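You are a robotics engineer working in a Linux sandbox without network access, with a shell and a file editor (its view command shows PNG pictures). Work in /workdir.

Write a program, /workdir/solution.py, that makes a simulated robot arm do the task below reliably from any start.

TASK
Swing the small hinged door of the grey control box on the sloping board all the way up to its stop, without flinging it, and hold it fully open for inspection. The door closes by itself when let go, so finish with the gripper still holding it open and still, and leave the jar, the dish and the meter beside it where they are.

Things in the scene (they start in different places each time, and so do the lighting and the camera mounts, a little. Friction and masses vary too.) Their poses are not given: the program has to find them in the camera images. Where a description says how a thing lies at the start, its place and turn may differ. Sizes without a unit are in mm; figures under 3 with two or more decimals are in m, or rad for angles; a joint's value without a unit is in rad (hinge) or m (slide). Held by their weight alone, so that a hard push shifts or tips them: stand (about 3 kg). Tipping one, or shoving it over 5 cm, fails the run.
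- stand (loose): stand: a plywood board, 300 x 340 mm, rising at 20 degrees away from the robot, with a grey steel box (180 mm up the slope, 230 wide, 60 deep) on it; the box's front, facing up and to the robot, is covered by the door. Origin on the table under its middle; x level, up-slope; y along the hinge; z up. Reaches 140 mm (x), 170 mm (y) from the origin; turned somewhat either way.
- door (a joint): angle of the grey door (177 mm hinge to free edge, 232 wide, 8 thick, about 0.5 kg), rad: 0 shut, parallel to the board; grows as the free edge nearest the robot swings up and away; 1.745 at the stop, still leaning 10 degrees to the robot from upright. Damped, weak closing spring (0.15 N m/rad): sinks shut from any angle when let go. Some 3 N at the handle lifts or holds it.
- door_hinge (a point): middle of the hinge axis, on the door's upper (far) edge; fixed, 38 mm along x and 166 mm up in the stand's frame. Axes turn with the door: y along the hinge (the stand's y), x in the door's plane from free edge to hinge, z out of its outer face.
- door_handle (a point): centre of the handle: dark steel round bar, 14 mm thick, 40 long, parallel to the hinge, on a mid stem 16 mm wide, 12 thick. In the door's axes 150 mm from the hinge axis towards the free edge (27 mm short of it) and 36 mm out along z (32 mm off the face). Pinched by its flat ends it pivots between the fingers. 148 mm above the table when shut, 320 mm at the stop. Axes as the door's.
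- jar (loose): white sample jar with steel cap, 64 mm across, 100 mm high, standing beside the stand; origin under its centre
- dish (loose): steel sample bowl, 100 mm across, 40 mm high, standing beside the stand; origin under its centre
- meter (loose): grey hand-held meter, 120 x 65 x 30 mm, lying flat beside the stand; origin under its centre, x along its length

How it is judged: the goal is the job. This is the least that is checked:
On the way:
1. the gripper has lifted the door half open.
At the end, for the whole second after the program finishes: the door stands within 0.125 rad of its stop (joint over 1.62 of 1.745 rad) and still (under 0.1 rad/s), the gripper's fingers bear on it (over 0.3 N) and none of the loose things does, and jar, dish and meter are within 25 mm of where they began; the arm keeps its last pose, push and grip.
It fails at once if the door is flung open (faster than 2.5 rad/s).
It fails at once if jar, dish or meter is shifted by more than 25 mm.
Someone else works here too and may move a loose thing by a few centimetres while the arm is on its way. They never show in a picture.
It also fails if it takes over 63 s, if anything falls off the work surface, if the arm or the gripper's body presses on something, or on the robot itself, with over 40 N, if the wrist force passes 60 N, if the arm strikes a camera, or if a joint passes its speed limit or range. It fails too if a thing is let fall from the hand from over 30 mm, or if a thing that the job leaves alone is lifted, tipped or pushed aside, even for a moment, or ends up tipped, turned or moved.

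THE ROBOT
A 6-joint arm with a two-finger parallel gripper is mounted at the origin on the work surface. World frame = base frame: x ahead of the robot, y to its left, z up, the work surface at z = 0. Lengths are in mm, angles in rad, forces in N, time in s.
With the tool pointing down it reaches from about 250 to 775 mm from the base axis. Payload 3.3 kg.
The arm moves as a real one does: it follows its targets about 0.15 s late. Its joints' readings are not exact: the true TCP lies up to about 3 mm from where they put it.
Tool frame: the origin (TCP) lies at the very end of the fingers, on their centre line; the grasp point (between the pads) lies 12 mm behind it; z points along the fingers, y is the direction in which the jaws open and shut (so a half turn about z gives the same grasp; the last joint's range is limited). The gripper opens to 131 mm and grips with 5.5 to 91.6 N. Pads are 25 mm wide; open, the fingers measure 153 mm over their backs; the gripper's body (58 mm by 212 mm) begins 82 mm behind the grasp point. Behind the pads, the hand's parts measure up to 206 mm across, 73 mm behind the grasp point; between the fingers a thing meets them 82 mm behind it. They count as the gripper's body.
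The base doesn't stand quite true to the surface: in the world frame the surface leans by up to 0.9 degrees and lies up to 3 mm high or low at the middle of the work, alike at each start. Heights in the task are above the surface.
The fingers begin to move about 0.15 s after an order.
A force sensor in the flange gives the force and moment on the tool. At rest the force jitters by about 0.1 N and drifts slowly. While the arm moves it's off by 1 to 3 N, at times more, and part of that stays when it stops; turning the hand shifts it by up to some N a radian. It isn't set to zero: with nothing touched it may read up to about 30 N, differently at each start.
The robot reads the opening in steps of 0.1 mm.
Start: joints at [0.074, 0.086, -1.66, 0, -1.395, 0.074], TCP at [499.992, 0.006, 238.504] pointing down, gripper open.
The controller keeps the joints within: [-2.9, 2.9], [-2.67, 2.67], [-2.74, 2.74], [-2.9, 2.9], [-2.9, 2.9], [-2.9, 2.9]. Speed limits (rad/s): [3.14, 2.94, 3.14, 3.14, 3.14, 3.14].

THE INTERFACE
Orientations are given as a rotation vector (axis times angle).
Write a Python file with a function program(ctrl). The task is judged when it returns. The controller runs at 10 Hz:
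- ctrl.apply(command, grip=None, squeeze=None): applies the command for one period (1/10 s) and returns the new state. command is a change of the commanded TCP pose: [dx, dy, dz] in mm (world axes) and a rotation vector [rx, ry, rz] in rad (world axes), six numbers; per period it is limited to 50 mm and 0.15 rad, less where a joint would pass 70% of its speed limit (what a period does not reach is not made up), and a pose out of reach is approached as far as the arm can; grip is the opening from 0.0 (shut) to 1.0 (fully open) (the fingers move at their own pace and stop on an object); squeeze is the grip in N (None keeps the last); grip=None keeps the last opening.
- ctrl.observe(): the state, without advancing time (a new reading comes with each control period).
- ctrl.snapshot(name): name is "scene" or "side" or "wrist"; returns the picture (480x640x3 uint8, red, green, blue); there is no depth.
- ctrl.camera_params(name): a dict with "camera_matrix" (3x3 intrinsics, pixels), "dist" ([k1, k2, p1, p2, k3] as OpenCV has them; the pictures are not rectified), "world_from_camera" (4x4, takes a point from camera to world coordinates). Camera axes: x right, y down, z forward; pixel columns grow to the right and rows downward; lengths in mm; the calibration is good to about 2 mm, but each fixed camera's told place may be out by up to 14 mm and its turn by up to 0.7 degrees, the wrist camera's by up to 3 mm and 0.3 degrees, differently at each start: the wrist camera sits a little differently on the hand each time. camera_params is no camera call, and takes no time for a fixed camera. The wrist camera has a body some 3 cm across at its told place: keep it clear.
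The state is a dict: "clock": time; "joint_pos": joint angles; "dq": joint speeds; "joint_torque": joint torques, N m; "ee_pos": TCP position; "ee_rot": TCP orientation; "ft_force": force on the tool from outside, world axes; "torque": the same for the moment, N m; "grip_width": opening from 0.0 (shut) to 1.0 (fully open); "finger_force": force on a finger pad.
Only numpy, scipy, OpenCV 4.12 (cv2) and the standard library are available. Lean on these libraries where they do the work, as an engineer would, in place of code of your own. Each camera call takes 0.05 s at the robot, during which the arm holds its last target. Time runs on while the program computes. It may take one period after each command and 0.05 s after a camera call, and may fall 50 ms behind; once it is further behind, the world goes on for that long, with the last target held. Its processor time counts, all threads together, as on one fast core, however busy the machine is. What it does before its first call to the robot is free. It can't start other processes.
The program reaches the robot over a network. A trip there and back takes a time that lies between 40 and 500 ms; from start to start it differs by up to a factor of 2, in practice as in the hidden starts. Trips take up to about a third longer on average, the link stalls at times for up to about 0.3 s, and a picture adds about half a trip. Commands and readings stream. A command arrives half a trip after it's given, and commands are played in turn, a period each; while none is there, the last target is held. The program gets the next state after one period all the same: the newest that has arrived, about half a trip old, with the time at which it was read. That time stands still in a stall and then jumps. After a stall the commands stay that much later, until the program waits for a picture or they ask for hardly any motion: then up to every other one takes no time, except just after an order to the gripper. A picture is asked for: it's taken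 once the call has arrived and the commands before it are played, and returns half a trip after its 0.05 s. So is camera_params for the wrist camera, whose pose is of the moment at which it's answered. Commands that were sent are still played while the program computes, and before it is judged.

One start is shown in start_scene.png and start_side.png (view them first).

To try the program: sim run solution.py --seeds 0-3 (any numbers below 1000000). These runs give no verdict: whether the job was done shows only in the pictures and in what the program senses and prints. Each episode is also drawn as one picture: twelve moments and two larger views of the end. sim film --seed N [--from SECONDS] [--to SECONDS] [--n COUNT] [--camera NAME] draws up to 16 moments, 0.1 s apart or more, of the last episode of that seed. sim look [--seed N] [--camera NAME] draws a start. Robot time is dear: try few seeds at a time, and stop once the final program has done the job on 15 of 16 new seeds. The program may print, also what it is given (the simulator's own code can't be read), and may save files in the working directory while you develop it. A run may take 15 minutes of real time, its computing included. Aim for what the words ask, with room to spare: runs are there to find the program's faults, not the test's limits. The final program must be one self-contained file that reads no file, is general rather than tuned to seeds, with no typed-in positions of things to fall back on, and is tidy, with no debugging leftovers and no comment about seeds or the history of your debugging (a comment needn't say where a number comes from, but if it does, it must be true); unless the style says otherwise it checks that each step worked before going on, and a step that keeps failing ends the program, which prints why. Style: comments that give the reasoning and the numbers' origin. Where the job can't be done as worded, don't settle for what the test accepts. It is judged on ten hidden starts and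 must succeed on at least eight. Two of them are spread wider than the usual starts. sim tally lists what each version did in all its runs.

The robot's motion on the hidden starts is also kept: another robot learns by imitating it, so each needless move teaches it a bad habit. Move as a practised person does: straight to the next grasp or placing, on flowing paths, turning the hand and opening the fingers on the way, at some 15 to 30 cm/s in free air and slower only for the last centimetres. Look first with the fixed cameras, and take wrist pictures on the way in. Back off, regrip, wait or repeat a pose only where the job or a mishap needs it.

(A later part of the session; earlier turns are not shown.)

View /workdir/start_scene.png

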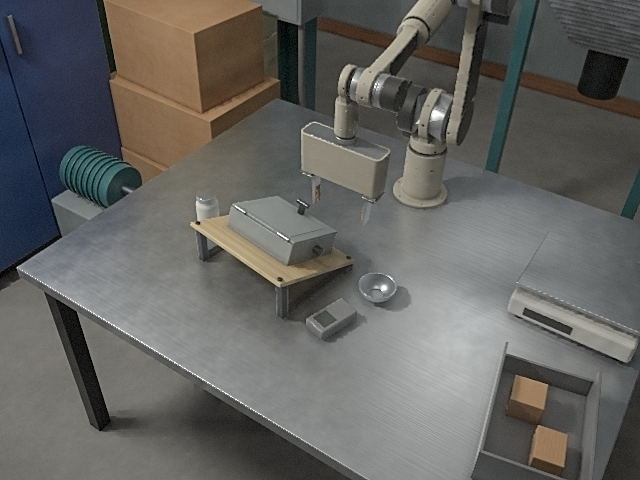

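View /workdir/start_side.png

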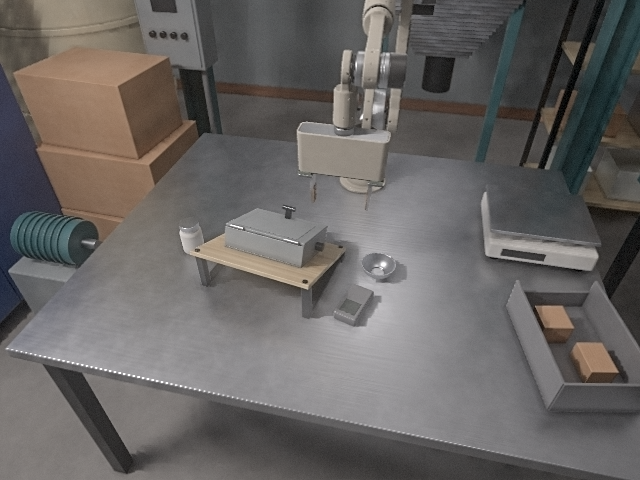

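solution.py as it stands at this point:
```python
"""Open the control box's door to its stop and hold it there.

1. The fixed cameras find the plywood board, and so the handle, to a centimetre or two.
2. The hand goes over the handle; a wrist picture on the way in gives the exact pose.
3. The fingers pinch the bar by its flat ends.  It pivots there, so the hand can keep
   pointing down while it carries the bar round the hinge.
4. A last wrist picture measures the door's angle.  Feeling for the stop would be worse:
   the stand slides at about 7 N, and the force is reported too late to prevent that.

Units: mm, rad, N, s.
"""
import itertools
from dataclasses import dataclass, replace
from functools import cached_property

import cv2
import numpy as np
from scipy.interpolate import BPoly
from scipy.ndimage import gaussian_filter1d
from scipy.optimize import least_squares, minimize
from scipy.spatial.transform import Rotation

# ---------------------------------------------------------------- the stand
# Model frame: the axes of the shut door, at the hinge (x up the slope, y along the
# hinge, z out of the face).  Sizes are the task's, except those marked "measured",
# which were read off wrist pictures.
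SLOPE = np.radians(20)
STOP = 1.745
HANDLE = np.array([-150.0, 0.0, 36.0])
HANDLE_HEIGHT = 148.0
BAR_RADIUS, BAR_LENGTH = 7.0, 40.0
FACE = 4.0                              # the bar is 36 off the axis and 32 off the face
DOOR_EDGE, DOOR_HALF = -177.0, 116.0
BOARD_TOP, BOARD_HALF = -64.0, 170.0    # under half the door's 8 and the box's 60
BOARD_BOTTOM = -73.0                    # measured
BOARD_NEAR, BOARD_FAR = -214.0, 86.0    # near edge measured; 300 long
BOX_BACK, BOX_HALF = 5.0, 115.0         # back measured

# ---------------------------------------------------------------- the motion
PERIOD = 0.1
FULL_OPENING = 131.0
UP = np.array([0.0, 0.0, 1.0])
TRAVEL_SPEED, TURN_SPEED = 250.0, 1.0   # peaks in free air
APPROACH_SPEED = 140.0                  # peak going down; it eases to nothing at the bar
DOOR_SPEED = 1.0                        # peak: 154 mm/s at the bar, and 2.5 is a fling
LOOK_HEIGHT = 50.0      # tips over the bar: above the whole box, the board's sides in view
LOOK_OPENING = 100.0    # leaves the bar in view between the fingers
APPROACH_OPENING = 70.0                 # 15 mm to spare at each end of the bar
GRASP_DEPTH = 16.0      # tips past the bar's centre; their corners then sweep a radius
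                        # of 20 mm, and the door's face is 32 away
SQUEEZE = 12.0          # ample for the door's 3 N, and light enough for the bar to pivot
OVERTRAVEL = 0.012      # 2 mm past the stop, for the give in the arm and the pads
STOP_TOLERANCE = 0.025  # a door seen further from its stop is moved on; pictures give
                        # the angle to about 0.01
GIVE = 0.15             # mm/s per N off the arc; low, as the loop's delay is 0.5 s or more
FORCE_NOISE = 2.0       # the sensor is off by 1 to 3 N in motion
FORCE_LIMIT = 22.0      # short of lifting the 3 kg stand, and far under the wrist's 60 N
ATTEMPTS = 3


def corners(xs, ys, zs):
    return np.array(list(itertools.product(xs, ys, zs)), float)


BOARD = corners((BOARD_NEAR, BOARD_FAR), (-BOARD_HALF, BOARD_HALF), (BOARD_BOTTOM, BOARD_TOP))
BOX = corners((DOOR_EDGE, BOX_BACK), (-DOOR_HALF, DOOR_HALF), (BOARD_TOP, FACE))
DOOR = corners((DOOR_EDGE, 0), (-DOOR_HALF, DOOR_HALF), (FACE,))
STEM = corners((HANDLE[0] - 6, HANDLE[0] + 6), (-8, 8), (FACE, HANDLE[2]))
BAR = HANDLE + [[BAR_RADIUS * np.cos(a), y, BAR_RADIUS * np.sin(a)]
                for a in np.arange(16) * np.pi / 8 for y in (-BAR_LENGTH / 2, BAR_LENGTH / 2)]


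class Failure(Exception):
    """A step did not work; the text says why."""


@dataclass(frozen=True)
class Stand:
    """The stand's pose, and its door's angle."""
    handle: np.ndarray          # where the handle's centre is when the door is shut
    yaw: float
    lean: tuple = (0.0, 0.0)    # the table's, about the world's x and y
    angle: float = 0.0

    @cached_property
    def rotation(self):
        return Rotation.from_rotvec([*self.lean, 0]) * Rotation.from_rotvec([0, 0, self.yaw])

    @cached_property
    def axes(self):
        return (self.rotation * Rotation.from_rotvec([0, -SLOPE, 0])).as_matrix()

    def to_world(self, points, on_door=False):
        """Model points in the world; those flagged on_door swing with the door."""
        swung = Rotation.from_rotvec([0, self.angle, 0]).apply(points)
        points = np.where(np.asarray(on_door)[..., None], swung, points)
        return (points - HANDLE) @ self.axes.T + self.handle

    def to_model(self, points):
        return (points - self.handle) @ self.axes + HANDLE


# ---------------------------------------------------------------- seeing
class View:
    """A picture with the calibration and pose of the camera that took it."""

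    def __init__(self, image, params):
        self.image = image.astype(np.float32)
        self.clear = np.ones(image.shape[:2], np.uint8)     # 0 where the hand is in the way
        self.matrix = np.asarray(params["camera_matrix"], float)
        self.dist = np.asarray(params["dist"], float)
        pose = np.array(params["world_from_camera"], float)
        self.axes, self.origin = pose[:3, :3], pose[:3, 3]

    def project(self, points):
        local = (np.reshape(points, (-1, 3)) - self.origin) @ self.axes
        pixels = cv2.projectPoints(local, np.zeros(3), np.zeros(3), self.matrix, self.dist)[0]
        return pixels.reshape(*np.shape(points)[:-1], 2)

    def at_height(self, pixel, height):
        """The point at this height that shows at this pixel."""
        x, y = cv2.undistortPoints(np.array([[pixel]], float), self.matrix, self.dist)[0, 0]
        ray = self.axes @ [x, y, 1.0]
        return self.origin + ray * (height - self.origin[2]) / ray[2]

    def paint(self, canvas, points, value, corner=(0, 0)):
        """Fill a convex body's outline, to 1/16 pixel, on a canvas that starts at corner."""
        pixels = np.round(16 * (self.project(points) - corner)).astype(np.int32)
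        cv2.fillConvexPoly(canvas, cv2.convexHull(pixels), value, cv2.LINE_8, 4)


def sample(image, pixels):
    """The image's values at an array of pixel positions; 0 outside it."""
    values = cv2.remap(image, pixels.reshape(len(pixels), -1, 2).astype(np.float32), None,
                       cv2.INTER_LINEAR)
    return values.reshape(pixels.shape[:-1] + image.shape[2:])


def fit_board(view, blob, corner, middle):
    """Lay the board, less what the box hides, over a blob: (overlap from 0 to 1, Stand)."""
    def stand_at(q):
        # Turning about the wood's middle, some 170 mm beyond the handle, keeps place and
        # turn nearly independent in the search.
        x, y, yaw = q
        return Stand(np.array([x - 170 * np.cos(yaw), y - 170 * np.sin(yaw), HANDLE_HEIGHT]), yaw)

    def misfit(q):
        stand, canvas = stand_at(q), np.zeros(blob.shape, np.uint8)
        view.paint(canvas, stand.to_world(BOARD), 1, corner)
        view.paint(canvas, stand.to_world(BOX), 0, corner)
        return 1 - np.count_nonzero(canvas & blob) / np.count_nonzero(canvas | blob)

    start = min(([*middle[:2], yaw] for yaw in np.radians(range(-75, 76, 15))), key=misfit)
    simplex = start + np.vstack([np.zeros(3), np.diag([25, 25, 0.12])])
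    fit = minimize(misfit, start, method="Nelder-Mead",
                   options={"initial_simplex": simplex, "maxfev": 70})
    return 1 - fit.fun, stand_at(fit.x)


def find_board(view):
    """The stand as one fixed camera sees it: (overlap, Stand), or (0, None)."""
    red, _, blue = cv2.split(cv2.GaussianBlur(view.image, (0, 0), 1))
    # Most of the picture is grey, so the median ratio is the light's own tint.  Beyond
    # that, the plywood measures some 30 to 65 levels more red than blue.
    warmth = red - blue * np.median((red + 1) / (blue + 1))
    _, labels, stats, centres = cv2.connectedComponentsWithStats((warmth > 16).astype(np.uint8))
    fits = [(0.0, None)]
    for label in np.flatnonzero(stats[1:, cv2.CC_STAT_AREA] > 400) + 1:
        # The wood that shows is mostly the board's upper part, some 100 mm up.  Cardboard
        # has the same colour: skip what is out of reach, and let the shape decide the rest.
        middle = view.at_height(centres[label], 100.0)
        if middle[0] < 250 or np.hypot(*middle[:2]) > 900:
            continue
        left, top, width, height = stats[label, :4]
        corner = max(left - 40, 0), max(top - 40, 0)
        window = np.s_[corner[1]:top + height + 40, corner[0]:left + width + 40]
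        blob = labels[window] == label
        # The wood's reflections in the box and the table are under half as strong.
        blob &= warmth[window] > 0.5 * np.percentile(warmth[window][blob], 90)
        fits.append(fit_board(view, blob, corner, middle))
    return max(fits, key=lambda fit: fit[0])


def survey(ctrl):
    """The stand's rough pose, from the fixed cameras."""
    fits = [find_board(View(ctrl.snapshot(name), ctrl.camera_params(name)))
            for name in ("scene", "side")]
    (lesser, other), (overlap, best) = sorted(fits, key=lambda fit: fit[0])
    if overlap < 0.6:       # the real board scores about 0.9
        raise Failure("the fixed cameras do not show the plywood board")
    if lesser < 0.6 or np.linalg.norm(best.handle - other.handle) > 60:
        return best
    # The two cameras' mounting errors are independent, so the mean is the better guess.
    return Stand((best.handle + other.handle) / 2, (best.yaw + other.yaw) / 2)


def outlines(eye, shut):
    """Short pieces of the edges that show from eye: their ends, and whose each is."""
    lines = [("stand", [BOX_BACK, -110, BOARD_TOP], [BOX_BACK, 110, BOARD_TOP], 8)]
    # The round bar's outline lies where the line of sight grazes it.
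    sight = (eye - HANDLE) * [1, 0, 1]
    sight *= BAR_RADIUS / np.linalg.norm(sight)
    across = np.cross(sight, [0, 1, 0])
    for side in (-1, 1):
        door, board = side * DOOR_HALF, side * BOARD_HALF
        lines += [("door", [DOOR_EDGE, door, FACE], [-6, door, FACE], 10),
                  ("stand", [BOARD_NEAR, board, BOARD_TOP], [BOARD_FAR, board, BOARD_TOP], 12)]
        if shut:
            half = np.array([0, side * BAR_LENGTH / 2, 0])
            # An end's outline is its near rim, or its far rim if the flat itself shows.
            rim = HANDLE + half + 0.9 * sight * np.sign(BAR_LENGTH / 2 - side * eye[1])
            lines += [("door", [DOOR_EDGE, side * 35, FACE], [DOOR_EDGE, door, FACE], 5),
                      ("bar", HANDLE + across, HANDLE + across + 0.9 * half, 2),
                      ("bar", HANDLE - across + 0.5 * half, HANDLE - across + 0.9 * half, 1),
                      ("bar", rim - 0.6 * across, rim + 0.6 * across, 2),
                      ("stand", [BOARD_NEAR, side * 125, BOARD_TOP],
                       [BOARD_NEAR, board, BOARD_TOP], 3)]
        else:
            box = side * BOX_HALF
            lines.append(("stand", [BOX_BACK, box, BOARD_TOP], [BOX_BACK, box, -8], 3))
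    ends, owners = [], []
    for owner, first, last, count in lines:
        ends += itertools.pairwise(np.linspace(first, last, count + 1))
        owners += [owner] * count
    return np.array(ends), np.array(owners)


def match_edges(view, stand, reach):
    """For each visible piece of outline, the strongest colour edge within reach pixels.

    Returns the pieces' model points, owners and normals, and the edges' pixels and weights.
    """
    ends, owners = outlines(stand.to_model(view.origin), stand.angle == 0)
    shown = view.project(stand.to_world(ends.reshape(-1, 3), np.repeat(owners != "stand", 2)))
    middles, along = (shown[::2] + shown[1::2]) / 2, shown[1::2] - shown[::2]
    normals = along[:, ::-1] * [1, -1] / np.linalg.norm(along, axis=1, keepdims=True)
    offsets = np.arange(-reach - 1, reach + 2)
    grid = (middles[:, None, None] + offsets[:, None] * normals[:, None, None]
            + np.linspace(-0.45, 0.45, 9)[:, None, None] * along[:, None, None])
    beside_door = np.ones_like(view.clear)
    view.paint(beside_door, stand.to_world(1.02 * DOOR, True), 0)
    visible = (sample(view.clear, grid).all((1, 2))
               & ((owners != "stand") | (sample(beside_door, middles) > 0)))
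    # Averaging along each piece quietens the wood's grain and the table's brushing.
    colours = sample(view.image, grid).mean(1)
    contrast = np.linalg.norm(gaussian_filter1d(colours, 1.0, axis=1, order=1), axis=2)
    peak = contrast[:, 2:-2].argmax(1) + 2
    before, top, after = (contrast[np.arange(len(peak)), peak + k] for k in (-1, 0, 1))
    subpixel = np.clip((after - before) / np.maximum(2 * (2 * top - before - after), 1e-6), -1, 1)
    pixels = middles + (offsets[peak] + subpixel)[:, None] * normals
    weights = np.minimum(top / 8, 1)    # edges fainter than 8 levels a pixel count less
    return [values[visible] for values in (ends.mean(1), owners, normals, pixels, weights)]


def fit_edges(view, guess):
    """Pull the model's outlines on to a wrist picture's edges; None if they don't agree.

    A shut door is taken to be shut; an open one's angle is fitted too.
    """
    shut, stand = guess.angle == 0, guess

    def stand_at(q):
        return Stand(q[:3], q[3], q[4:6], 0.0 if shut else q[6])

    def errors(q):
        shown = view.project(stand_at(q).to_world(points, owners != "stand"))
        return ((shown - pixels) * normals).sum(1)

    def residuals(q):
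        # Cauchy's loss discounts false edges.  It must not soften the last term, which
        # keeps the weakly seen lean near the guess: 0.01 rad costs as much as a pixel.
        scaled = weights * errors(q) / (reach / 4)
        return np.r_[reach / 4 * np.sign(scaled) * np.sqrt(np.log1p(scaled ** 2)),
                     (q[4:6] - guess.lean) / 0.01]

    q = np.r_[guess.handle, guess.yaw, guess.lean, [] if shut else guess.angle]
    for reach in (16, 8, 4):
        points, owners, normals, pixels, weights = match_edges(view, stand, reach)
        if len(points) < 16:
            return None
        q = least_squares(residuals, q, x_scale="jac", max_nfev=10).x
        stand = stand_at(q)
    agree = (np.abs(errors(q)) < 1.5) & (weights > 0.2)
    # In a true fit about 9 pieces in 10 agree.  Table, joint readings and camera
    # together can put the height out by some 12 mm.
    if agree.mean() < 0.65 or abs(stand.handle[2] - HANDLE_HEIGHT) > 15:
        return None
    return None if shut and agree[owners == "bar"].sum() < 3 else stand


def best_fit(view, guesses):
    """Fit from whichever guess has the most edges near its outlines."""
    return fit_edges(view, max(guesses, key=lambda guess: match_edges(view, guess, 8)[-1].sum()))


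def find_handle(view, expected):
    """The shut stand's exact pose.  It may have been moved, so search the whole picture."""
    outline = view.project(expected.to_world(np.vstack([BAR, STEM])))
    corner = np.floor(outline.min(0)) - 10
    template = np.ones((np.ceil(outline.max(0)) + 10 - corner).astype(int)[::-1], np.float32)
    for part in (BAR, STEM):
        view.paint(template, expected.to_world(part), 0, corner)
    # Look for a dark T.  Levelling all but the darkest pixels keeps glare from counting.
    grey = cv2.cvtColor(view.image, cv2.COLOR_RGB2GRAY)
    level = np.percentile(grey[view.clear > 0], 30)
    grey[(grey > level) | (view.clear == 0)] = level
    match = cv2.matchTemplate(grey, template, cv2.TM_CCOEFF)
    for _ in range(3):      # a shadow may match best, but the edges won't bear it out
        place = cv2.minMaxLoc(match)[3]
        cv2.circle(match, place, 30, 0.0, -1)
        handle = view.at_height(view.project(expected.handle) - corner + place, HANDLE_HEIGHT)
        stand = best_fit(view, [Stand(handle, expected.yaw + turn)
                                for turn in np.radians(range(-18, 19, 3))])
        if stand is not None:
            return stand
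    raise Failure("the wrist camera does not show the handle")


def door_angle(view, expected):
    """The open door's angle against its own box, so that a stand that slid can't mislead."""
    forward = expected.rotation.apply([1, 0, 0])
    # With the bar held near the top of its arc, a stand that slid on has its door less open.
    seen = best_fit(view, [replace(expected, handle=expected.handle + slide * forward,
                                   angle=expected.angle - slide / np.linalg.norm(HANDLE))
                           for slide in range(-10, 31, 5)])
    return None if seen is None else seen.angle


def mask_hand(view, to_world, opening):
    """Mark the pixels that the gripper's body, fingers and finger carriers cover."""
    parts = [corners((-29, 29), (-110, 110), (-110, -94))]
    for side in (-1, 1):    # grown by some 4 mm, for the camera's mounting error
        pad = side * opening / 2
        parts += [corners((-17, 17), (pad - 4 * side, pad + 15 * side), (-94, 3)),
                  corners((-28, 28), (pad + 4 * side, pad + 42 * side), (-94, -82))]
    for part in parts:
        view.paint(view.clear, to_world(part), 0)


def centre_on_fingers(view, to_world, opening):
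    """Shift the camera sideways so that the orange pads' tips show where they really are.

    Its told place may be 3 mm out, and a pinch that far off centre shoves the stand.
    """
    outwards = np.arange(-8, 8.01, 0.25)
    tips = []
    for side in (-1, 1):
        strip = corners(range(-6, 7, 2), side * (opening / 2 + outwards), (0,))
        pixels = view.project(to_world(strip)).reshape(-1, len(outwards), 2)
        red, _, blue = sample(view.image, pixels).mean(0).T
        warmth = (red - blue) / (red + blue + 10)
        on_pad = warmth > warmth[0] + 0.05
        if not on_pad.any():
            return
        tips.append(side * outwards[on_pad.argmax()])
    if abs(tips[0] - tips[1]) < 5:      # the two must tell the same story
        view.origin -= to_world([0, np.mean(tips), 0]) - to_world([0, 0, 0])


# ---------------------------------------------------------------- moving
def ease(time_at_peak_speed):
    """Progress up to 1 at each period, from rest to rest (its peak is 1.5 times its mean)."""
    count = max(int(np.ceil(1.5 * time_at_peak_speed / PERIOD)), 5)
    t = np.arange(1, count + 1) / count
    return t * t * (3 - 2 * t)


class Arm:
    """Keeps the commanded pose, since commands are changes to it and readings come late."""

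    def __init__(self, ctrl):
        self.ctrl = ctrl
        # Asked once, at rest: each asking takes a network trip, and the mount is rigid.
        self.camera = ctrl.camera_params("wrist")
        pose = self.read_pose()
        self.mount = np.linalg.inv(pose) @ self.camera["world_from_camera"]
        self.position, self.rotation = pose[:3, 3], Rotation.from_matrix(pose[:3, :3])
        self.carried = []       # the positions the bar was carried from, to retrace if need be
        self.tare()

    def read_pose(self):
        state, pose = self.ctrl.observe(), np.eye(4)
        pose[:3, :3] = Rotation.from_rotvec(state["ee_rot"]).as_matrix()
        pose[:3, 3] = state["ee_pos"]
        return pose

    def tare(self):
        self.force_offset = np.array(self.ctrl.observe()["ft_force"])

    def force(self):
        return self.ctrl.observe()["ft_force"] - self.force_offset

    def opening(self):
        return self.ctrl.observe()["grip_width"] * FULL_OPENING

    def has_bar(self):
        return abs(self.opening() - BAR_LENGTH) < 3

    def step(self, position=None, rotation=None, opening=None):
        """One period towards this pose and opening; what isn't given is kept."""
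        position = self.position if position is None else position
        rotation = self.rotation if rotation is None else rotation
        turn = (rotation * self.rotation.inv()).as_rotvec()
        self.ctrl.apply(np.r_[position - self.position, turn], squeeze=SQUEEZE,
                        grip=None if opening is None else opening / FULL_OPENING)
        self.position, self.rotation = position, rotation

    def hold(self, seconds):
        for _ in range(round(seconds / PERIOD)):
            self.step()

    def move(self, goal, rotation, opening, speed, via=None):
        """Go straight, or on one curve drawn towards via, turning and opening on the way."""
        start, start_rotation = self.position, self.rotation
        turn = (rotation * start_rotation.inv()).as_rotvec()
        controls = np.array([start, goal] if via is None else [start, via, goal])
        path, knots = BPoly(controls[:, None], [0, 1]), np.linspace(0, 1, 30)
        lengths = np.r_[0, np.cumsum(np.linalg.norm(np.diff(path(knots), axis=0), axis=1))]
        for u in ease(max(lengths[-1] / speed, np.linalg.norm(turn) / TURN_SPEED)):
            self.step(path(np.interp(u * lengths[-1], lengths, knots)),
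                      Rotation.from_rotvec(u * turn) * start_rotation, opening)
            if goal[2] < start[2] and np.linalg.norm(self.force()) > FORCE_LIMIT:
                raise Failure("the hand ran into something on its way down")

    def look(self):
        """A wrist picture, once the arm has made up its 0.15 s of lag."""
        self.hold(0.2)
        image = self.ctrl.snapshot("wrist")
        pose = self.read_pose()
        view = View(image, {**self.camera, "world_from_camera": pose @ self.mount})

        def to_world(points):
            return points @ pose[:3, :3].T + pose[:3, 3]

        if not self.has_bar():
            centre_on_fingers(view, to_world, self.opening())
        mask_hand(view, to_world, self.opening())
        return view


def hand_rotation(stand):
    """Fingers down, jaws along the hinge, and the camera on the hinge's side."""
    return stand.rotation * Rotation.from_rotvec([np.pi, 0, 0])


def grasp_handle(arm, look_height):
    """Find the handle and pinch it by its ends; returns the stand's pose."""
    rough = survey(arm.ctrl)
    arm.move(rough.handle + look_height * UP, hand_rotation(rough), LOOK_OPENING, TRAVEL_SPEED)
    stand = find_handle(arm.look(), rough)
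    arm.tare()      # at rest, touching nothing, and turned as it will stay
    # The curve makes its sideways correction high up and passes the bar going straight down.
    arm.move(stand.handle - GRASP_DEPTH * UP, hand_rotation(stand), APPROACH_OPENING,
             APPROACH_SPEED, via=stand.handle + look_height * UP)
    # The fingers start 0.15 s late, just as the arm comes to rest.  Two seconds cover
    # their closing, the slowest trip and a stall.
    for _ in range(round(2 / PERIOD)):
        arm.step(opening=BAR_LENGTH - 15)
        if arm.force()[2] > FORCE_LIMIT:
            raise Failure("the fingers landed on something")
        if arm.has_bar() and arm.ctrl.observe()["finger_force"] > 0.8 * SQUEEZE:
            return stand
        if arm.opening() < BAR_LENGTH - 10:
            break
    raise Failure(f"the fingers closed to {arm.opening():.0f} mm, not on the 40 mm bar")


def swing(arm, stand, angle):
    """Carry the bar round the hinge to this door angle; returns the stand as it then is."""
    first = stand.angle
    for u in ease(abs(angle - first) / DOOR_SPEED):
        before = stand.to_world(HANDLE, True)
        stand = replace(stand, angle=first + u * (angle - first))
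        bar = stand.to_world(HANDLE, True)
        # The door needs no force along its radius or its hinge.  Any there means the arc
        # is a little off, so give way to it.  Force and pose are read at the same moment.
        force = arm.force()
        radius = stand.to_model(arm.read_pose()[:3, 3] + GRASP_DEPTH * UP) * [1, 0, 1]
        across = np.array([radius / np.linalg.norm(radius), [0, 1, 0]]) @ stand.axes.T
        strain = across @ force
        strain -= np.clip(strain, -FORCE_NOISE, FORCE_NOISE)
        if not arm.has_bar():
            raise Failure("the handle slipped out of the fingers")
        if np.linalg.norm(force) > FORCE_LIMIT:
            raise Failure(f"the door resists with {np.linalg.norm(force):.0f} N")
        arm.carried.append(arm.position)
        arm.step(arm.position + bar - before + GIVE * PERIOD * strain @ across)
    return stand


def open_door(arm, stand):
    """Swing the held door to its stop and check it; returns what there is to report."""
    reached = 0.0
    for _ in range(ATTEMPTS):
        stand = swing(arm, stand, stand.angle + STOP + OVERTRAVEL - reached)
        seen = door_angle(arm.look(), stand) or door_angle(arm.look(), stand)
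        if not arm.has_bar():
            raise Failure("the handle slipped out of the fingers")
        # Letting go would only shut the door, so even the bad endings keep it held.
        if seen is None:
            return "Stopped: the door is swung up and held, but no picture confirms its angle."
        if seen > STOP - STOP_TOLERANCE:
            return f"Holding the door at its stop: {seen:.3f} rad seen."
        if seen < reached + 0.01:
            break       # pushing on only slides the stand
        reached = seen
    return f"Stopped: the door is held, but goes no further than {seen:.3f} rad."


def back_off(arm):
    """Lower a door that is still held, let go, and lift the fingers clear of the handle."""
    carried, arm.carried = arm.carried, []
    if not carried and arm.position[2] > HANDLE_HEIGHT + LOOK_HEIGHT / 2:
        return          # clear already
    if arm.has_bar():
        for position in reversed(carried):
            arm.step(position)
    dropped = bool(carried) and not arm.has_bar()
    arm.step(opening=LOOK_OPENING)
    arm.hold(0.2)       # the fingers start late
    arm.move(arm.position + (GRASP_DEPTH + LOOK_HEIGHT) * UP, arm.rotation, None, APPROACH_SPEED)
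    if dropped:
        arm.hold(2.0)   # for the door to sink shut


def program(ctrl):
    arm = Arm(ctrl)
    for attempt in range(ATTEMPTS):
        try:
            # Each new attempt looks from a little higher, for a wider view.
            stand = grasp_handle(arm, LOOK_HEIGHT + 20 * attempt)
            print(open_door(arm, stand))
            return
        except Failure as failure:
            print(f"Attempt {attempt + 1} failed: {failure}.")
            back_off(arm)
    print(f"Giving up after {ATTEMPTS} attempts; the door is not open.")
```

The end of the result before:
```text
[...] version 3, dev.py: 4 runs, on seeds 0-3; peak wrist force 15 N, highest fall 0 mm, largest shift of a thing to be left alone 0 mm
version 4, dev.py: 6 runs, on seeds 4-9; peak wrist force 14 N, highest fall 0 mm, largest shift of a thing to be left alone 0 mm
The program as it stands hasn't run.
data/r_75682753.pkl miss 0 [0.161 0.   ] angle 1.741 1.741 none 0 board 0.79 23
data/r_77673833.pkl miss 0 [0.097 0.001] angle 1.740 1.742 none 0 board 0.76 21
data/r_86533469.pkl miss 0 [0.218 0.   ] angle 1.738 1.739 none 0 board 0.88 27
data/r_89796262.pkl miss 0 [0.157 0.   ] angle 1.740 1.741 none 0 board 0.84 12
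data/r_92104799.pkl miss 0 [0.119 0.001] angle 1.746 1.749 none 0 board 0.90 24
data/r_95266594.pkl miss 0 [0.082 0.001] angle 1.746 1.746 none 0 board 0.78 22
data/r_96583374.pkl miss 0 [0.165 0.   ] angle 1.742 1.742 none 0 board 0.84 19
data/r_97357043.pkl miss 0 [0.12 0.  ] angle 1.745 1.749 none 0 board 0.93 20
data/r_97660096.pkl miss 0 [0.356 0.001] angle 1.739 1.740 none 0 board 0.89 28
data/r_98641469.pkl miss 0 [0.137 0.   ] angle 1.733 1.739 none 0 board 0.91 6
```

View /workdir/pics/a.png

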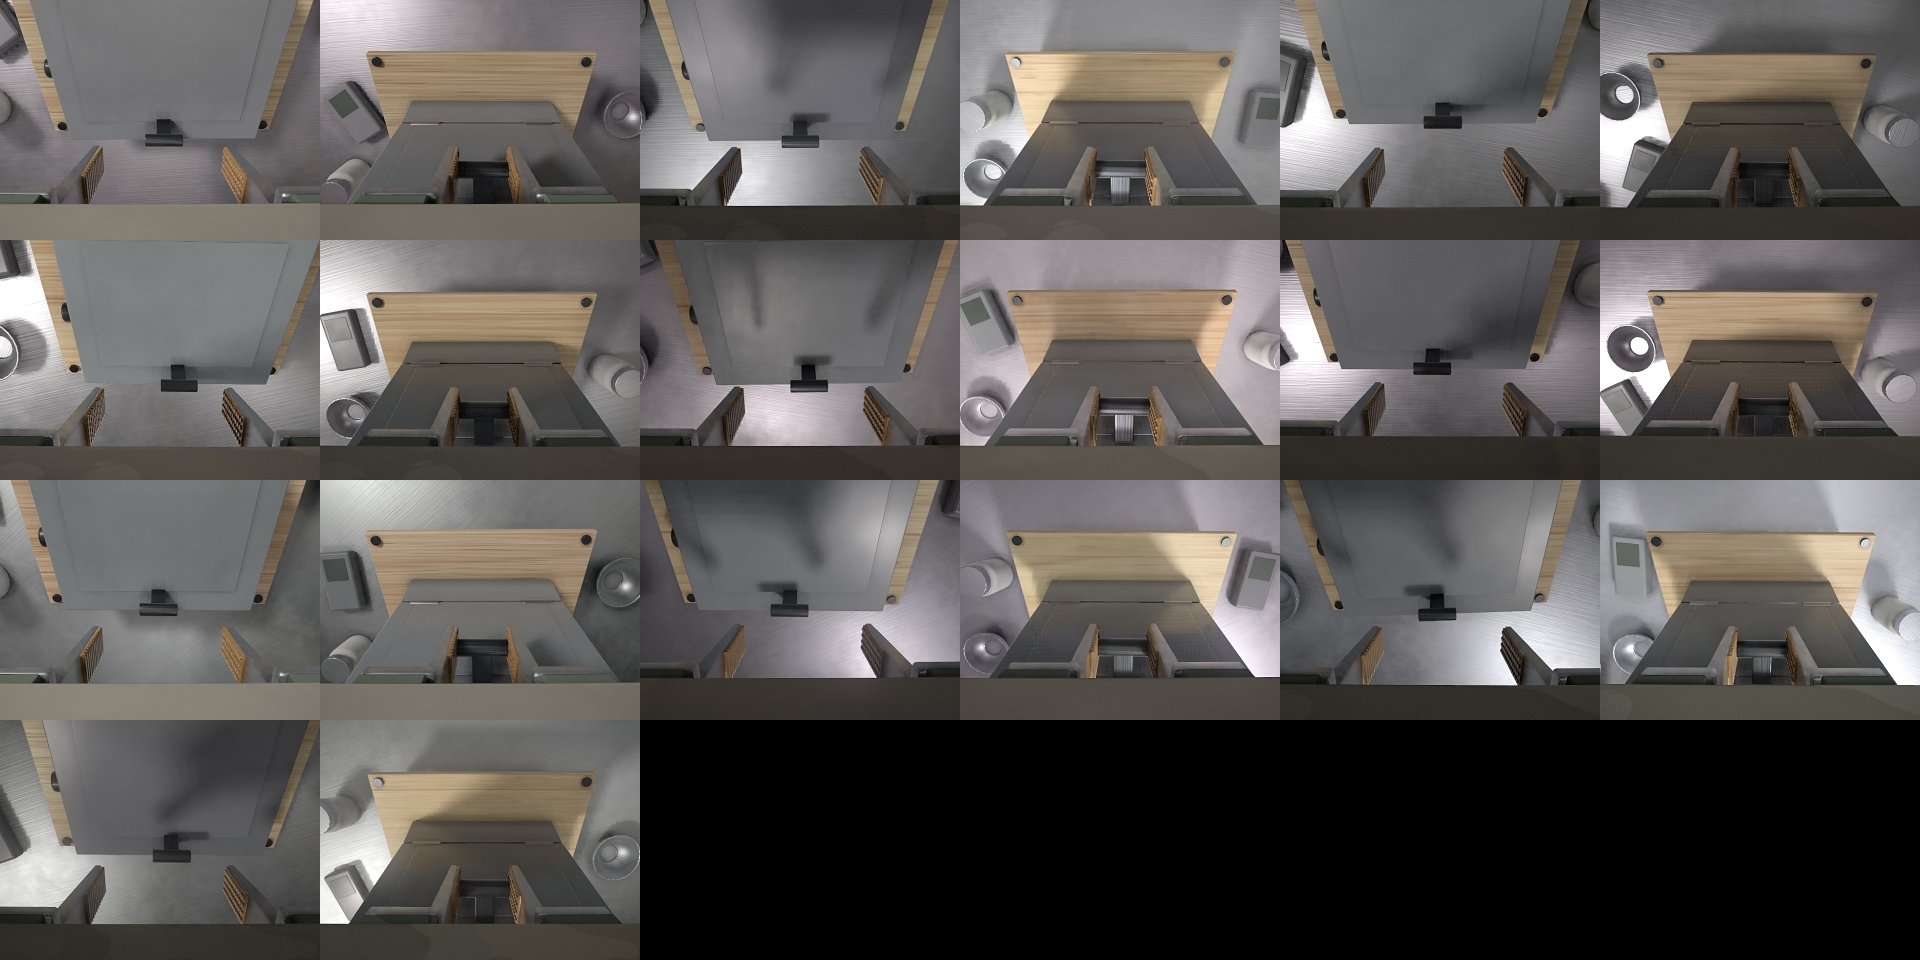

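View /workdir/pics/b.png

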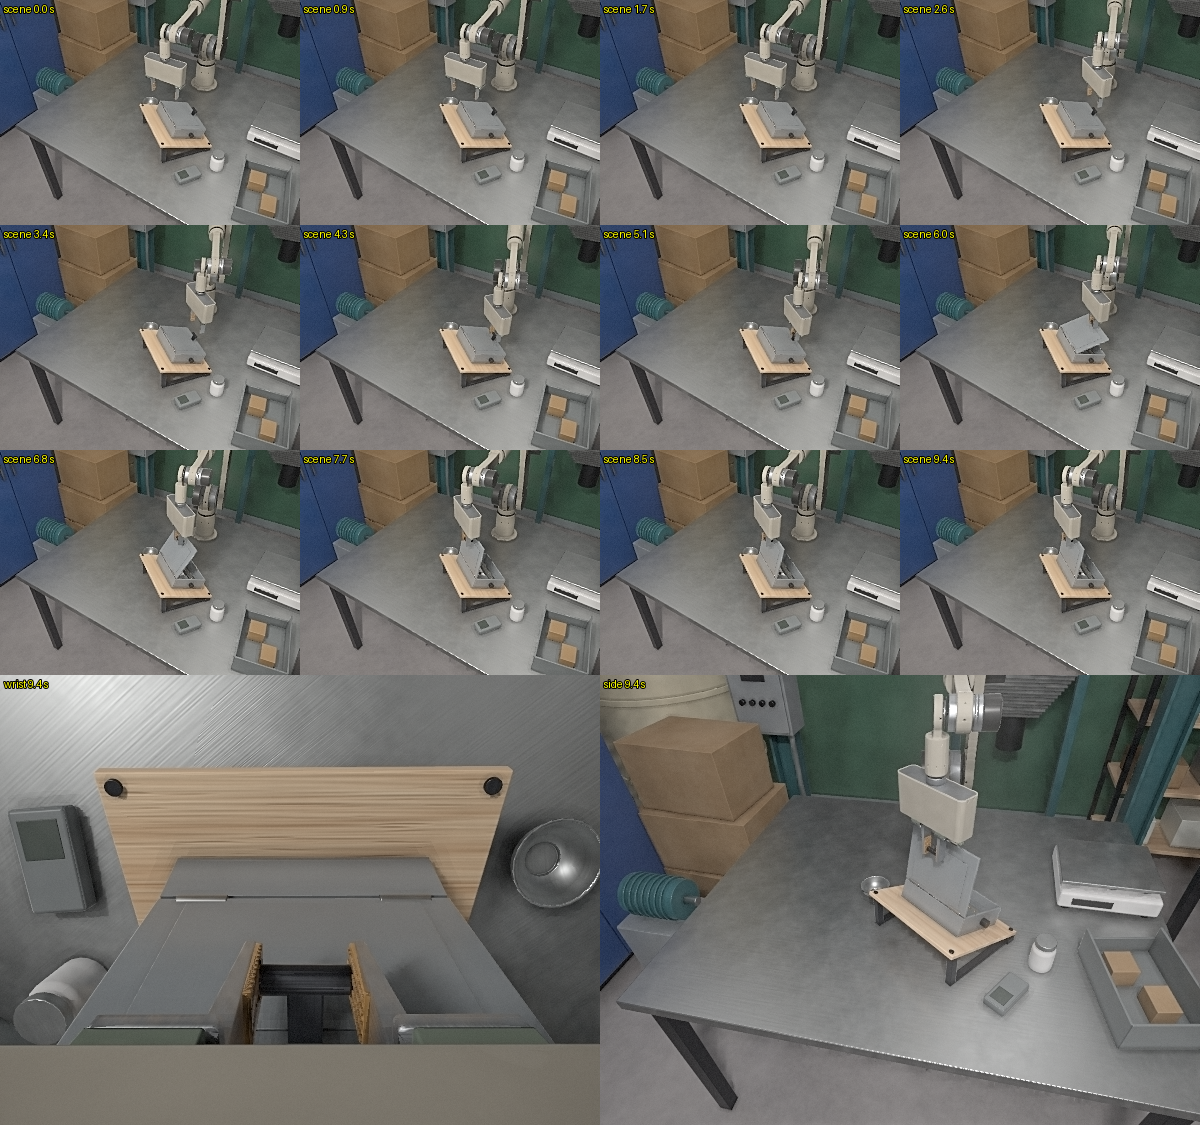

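```bash
cd /workdir; python3 - <<'E'
s=open('solution.py').read()
def rep(a,b):
    global s
    assert s.count(a)==1,a
    s=s.replace(a,b)
rep("LOOK_OPENING = 100.0    # leaves the bar in view between the fingers\n","")
s=s.replace("LOOK_OPENING","FULL_OPENING")
rep('''        """Go straight, or on one curve drawn towards via, turning and opening on the way."""
''','''        """Go straight, or on one curve drawn towards via, turning on the way.

        The fingers take their opening late: going down to the bar they pass its top at
        two thirds of the way, and staying wide till then forgives a stand that was moved.
        """
''')
rep('''* start_rotation, opening)''','''* start_rotation, opening if u > 0.6 else None)''')
rep("BOARD_BOTTOM = -73.0                    # measured","BOARD_BOTTOM = -73.0                    # by eye; only the rough fit uses it")
rep('''which were read off wrist pictures.''','''which were fitted to wrist pictures, or "by eye".''')
rep('''        seen = door_angle(arm.look(), stand) or''','''        # A second picture is taken only if the first can't be read.
        seen = door_angle(arm.look(), stand) or''')
open('solution.py','w').write(s)
E
cat > f1.py <<'E'
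# fault 1: first pose 28 mm short (missed grasp); then a false jam half way up
_fh=find_handle;_n=[0,0]
def find_handle(v,e):
    s=_fh(v,e);_n[0]+=1
    return replace(s,handle=s.handle+s.rotation.apply([-28,0,0])) if _n[0]==1 else s
_f=Arm.force
def _ff(s):
    if len(s.carried)==12 and not _n[1]: _n[1]=1; return np.array([0,0,-30.])
    return _f(s)
Arm.force=_ff
E
cat > f2.py <<'E'
# fault 2: pose 25 mm to the side, as if the stand were moved after the picture
_fh=find_handle;_n=[0]
def find_handle(v,e):
    s=_fh(v,e);_n[0]+=1
    return replace(s,handle=s.handle+s.rotation.apply([0,25,0])) if _n[0]==1 else s
E
cat > f3.py <<'E'
# fault 3: bar lost half way up
_s=Arm.step;_n=[0]
def _ss(s,position=None,rotation=None,opening=None):
    if len(s.carried)==14 and not _n[0]: _n[0]=1; opening=60
    _s(s,position,rotation,opening)
Arm.step=_ss
E
for i in 1 2 3; do cat solution.py wrap.py f$i.py > fault$i.py; sim run fault$i.py --seeds $((9+i)); done
```

```text
seed 10: ran (22.53 s, 0.05 s of it while the program computed)
  peaks (forces smoothed over 0.04 s; joint_speed as a share of its limit): {'wrist_N': 14.06, 'joint_speed': 0.31}
  printed:
    rough [443.4  57.8 148. ] -0.289
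    fit   [448.   45.1 142. ] -0.295 lean [ 0.0037 -0.0149] angle 0.000
    Attempt 1 failed: the fingers closed to 25 mm, not on the 40 mm bar.
    rough [443.3  57.7 148. ] -0.289
    fit   [447.9  44.7 142.6] -0.289 lean [ 0.0034 -0.0124] angle 0.000
    Attempt 2 failed: the door resists with 30 N.
    rough [442.9  57.8 148. ] -0.29
    fit   [448.1  44.8 142.4] -0.291 lean [ 0.0031 -0.0133] angle 0.000
    fit   [449.1  46.9 142.9] -0.290 lean [ 0.0049 -0.0102] angle 1.740
    Holding the door at its stop: 1.740 rad seen.
    key 100641919 end force [-8.   2.9 10.3]
seed 10 drawn, picture: /workdir/pics/film_21_10.png
1 run
seed 11: ran (8.72 s, 0.05 s of it while the program computed)
  peaks (forces smoothed over 0.04 s; joint_speed as a share of its limit): {'wrist_N': 12.94, 'joint_speed': 0.27}
  printed:
    rough [432.8  -4.3 148. ] -0.367
    fit   [438.8   9.7 143. ] -0.370 lean [-0.0042 -0.0086] angle 0.000
    fit   [452.7  38.5 143.2] -0.419 lean [-0.0033 -0.0102] angle 1.738
    Holding the door at its stop: 1.738 rad seen.
    key 81830715 end force [-6.1 -2.9  2.6]
seed 11 drawn, picture: /workdir/pics/film_22_11.png
1 run
seed 12: ran (18.69 s, 0.17 s of it while the program computed)
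  peaks (forces smoothed over 0.04 s; joint_speed as a share of its limit): {'wrist_N': 12.51, 'joint_speed': 0.22}
  printed:
    rough [427.5  64.7 148. ] -0.137
    fit   [429.2  67.8 144.7] -0.139 lean [ 0.0047 -0.0122] angle 0.000
    Attempt 1 failed: the handle slipped out of the fingers.
    rough [427.1  67.8 148. ] -0.149
    fit   [429.1  70.9 144.7] -0.140 lean [ 0.0045 -0.0136] angle 0.000
    fit   [428.4  72.6 145.5] -0.145 lean [ 0.003  -0.0102] angle 1.740
    Holding the door at its stop: 1.740 rad seen.
    key 89491779 end force [-6.7  3.   8.7]
seed 12 drawn, picture: /workdir/pics/film_23_12.png
1 run
```

```bash
cd /workdir; grep -n -i -E "dbg|seed|pickle|open\(" solution.py; sed -n 1,55p solution.py; md5sum solution.py; sim run solution.py --seeds 100-107
```

```text
"""Open the control box's door to its stop and hold it there.

1. The fixed cameras find the plywood board, and so the handle, to a centimetre or two.
2. The hand goes over the handle; a wrist picture on the way in gives the exact pose.
3. The fingers pinch the bar by its flat ends.  It pivots there, so the hand can keep
   pointing down while it carries the bar round the hinge.
4. A last wrist picture measures the door's angle.  Feeling for the stop would be worse:
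   the stand slides at about 7 N, and the force is reported too late to prevent that.

Units: mm, rad, N, s.
"""
import itertools
from dataclasses import dataclass, replace
from functools import cached_property

import cv2
import numpy as np
from scipy.interpolate import BPoly
from scipy.ndimage import gaussian_filter1d
from scipy.optimize import least_squares, minimize
from scipy.spatial.transform import Rotation

# ---------------------------------------------------------------- the stand
# Model frame: the axes of the shut door, at the hinge (x up the slope, y along the
# hinge, z out of the face).  Sizes are the task's, except those marked "measured",
# which were fitted to wrist pictures, or "by eye".
SLOPE = np.radians(20)
STOP = 1.745
HANDLE = np.array([-150.0, 0.0, 36.0])
HANDLE_HEIGHT = 148.0
BAR_RADIUS, BAR_LENGTH = 7.0, 40.0
FACE = 4.0                              # the bar is 36 off the axis and 32 off the face
DOOR_EDGE, DOOR_HALF = -177.0, 116.0
BOARD_TOP, BOARD_HALF = -64.0, 170.0    # under half the door's 8 and the box's 60
BOARD_BOTTOM = -73.0                    # by eye; only the rough fit uses it
BOARD_NEAR, BOARD_FAR = -214.0, 86.0    # near edge measured; 300 long
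BOX_BACK, BOX_HALF = 5.0, 115.0         # back measured

# ---------------------------------------------------------------- the motion
PERIOD = 0.1
FULL_OPENING = 131.0
UP = np.array([0.0, 0.0, 1.0])
TRAVEL_SPEED, TURN_SPEED = 250.0, 1.0   # peaks in free air
APPROACH_SPEED = 140.0                  # peak going down; it eases to nothing at the bar
DOOR_SPEED = 1.0                        # peak: 154 mm/s at the bar, and 2.5 is a fling
LOOK_HEIGHT = 50.0      # tips over the bar: above the whole box, the board's sides in view
APPROACH_OPENING = 70.0                 # 15 mm to spare at each end of the bar
GRASP_DEPTH = 16.0      # tips past the bar's centre; their corners then sweep a radius
                        # of 20 mm, and the door's face is 32 away
SQUEEZE = 12.0          # ample for the door's 3 N, and light enough for the bar to pivot
OVERTRAVEL = 0.012      # 2 mm past the stop, for the give in the arm and the pads
STOP_TOLERANCE = 0.025  # a door seen further from its stop is moved on; pictures give
                        # the angle to about 0.01
GIVE = 0.15             # mm/s per N off the arc; low, as the loop's delay is 0.5 s or more
FORCE_NOISE = 2.0       # the sensor is off by 1 to 3 N in motion
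8ba64f42609c046dc0950e7b4ac10ccf  solution.py
seed 100: ran (8.17 s, 0.05 s of it while the program computed)
  peaks (forces smoothed over 0.04 s; joint_speed as a share of its limit): {'wrist_N': 10.76, 'joint_speed': 0.16}
  printed:
    Holding the door at its stop: 1.743 rad seen.
seed 101: ran (8.02 s, 0.05 s of it while the program computed)
  peaks (forces smoothed over 0.04 s; joint_speed as a share of its limit): {'wrist_N': 13.0, 'joint_speed': 0.16}
  printed:
    Holding the door at its stop: 1.743 rad seen.
seed 102: ran (8.62 s, 0.06 s of it while the program computed)
  peaks (forces smoothed over 0.04 s; joint_speed as a share of its limit): {'wrist_N': 12.94, 'joint_speed': 0.18}
  printed:
    Holding the door at its stop: 1.743 rad seen.
seed 103: ran (9.92 s, 0.05 s of it while the program computed)
  peaks (forces smoothed over 0.04 s; joint_speed as a share of its limit): {'wrist_N': 13.17, 'joint_speed': 0.17}
  printed:
    Holding the door at its stop: 1.745 rad seen.
seed 104: ran (8.91 s, 0.05 s of it while the program computed)
  peaks (forces smoothed over 0.04 s; joint_speed as a share of its limit): {'wrist_N': 13.71, 'joint_speed': 0.4}
  printed:
    Holding the door at its stop: 1.744 rad seen.
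seed 105: ran (8.77 s, 0.05 s of it while the program computed)
  peaks (forces smoothed over 0.04 s; joint_speed as a share of its limit): {'wrist_N': 13.32, 'joint_speed': 0.17}
  printed:
    Holding the door at its stop: 1.751 rad seen.
seed 106: ran (9.07 s)
  peaks (forces smoothed over 0.04 s; joint_speed as a share of its limit): {'wrist_N': 10.71, 'joint_speed': 0.17}
  printed:
    Holding the door at its stop: 1.741 rad seen.
seed 107: ran (8.85 s, 0.05 s of it while the program computed)
  peaks (forces smoothed over 0.04 s; joint_speed as a share of its limit): {'wrist_N': 11.09, 'joint_speed': 0.2}
  printed:
    Holding the door at its stop: 1.744 rad seen.
seed 100 drawn, picture: /workdir/pics/film_31_100.png
seed 101 drawn, picture: /workdir/pics/film_31_101.png
seed 102 drawn, picture: /workdir/pics/film_31_102.png
seed 103 drawn, picture: /workdir/pics/film_31_103.png
seed 104 drawn, picture: /workdir/pics/film_31_104.png
seed 105 drawn, picture: /workdir/pics/film_31_105.png
seed 106 drawn, picture: /workdir/pics/film_31_106.png
seed 107 drawn, picture: /workdir/pics/film_31_107.png
8 run
```

```bash
cd /workdir; md5sum solution.py; ls pics/film_*_115.png 2>/dev/null || sim run solution.py --seeds 108-115 | grep -v drawn; sim tally
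python3 - <<'E'
import cv2,glob,numpy as np
ims=[cv2.resize(cv2.imread(glob.glob(f'pics/film_*_{s}.png')[0])[675:],(640,240),interpolation=cv2.INTER_AREA) for s in range(100,116)]
ims+=[ims[0]*0]*2
cv2.imwrite('pics/a.png',np.vstack([np.hstack(ims[i:i+3]) for i in range(0,18,3)]))
E
```

View /workdir/pics/a.png

```text
8ba64f42609c046dc0950e7b4ac10ccf  solution.py
seed 108: ran (8.51 s, 0.05 s of it while the program computed)
  peaks (forces smoothed over 0.04 s; joint_speed as a share of its limit): {'wrist_N': 14.15, 'joint_speed': 0.18}
  printed:
    Holding the door at its stop: 1.742 rad seen.
seed 109: ran (8.08 s, 0.06 s of it while the program computed)
  peaks (forces smoothed over 0.04 s; joint_speed as a share of its limit): {'wrist_N': 12.03, 'joint_speed': 0.18}
  printed:
    Holding the door at its stop: 1.746 rad seen.
seed 110: ran (7.97 s, 0.06 s of it while the program computed)
  peaks (forces smoothed over 0.04 s; joint_speed as a share of its limit): {'wrist_N': 13.34, 'joint_speed': 0.22}
  printed:
    Holding the door at its stop: 1.743 rad seen.
seed 111: ran (8.65 s)
  peaks (forces smoothed over 0.04 s; joint_speed as a share of its limit): {'wrist_N': 11.05, 'joint_speed': 0.16}
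  printed:
    Holding the door at its stop: 1.744 rad seen.
seed 112: ran (9.01 s, 0.06 s of it while the program computed)
  peaks (forces smoothed over 0.04 s; joint_speed as a share of its limit): {'wrist_N': 14.02, 'joint_speed': 0.35}
  printed:
    Holding the door at its stop: 1.746 rad seen.
seed 113: ran (8.52 s, 0.05 s of it while the program computed)
  peaks (forces smoothed over 0.04 s; joint_speed as a share of its limit): {'wrist_N': 12.18, 'joint_speed': 0.16}
  printed:
    Holding the door at its stop: 1.742 rad seen.
seed 114: ran (7.89 s, 0.07 s of it while the program computed)
  peaks (forces smoothed over 0.04 s; joint_speed as a share of its limit): {'wrist_N': 11.87, 'joint_speed': 0.26}
  printed:
    Holding the door at its stop: 1.745 rad seen.
seed 115: ran (8.45 s, 0.05 s of it while the program computed)
  peaks (forces smoothed over 0.04 s; joint_speed as a share of its limit): {'wrist_N': 10.7, 'joint_speed': 0.16}
  printed:
    Holding the door at its stop: 1.740 rad seen.
8 run
version 1, cap.py: 8 runs, on seeds 0-7; peak wrist force 0 N, highest fall 0 mm, largest shift of a thing to be left alone 0 mm
version 2, probe.py: 2 runs, on seeds 0-1; peak wrist force 26 N, highest fall 0 mm, largest shift of a thing to be left alone 0 mm
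version 3, dev.py: 4 runs, on seeds 0-3; peak wrist force 15 N, highest fall 0 mm, largest shift of a thing to be left alone 0 mm
version 4, dev.py: 6 runs, on seeds 4-9; peak wrist force 14 N, highest fall 0 mm, largest shift of a thing to be left alone 0 mm
version 5, fault1.py: 1 runs, on seeds 10; peak wrist force 14 N, highest fall 0 mm, largest shift of a thing to be left alone 0 mm
version 6, fault2.py: 1 runs, on seeds 11; peak wrist force 13 N, highest fall 0 mm, largest shift of a thing to be left alone 0 mm
version 7, fault3.py: 1 runs, on seeds 12; peak wrist force 12 N, highest fall 0 mm, largest shift of a thing to be left alone 0 mm
version 8, solution.py as it stands: 16 runs, on seeds 100-115; peak wrist force 14 N, highest fall 0 mm, largest shift of a thing to be left alone 0 mm
```

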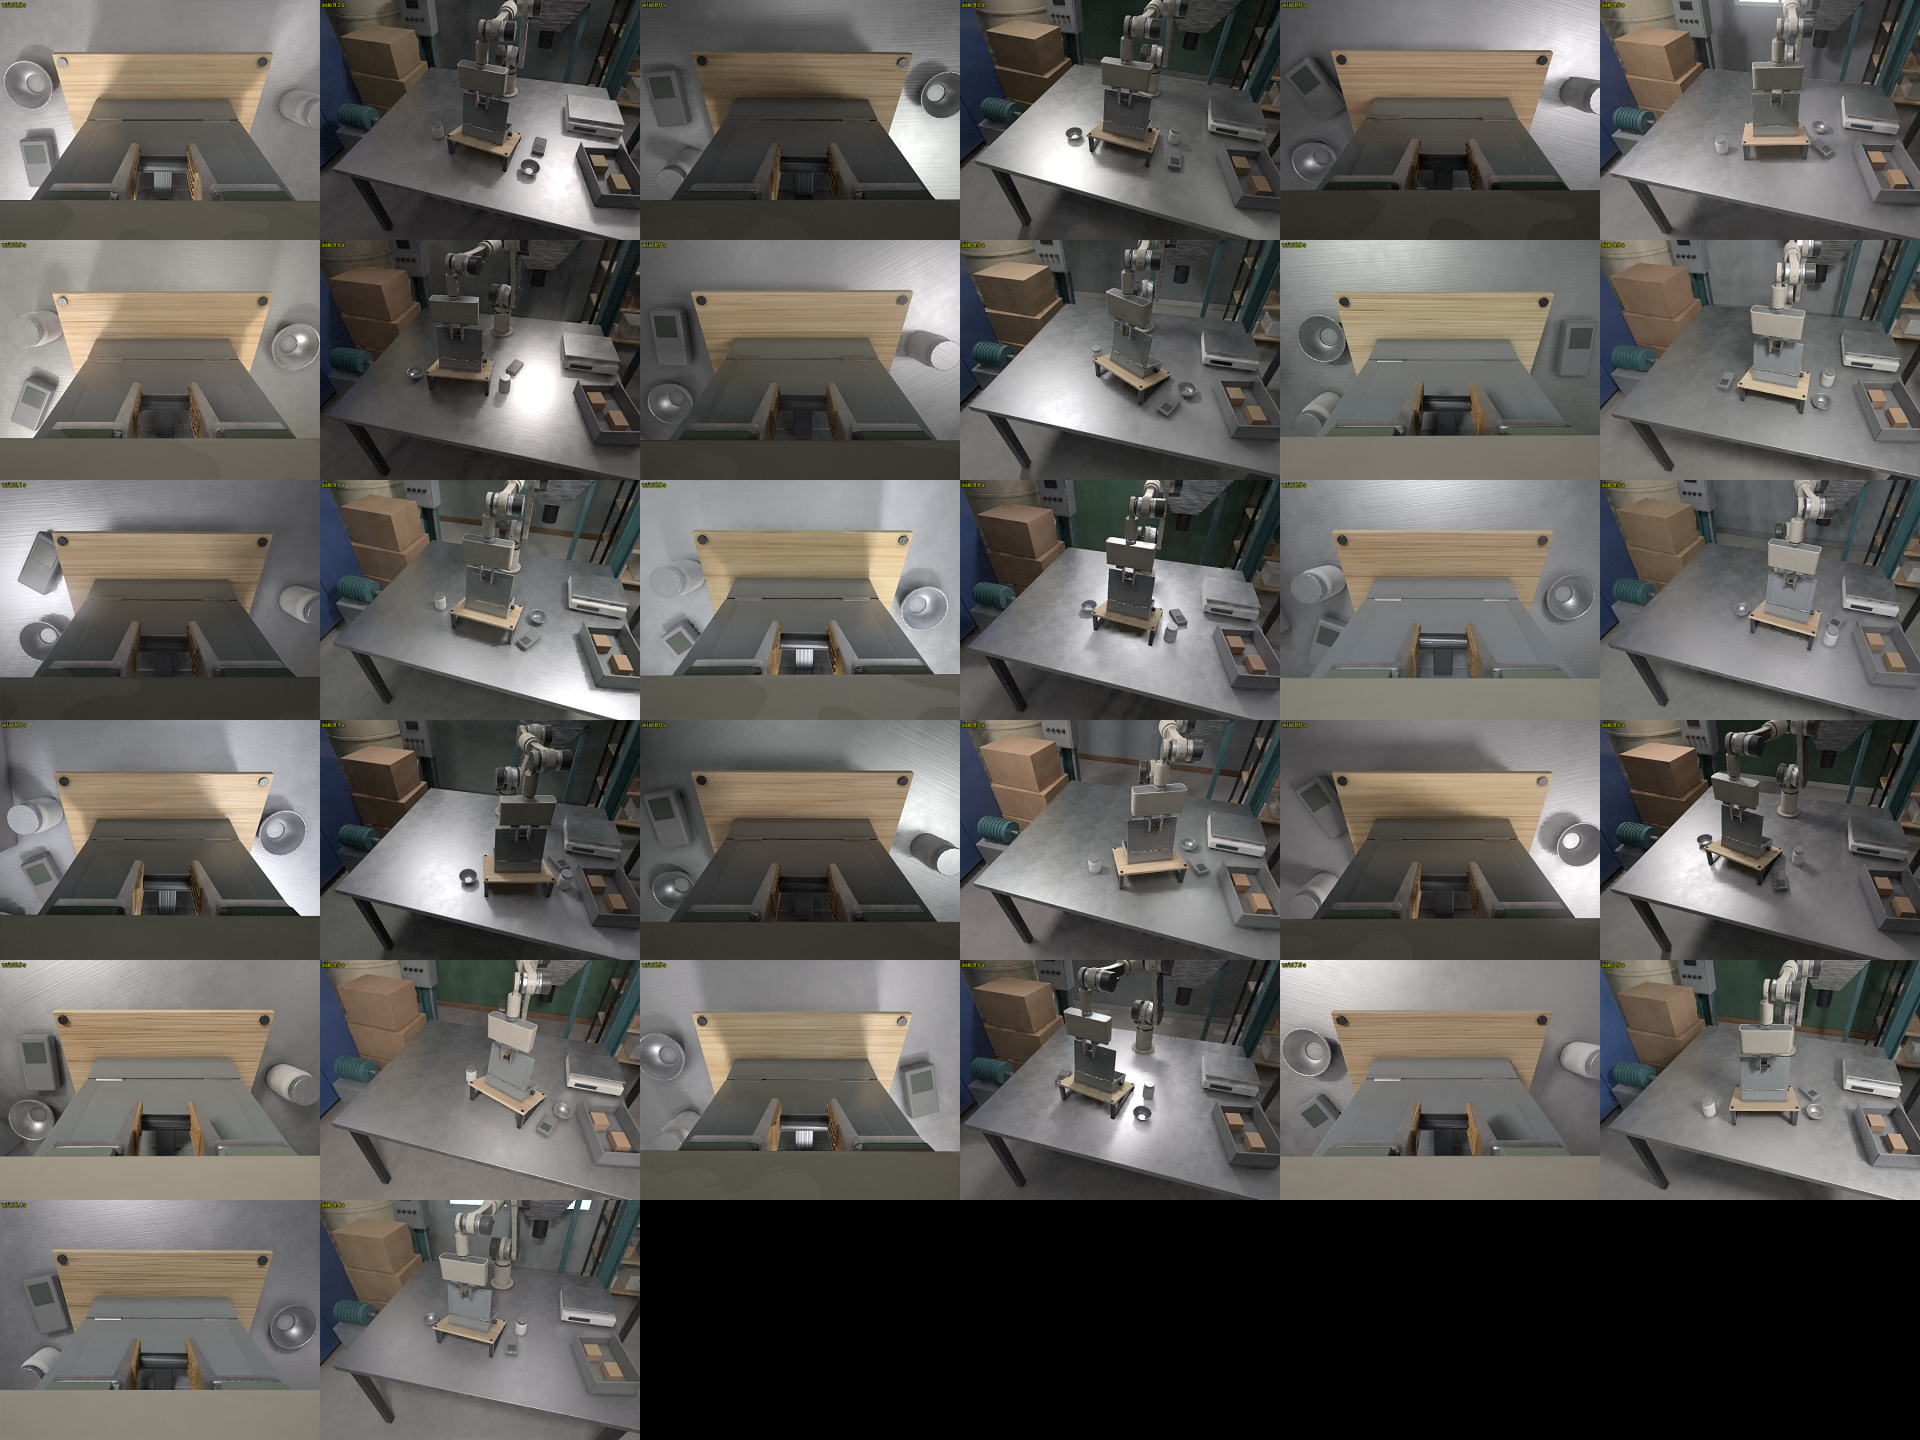

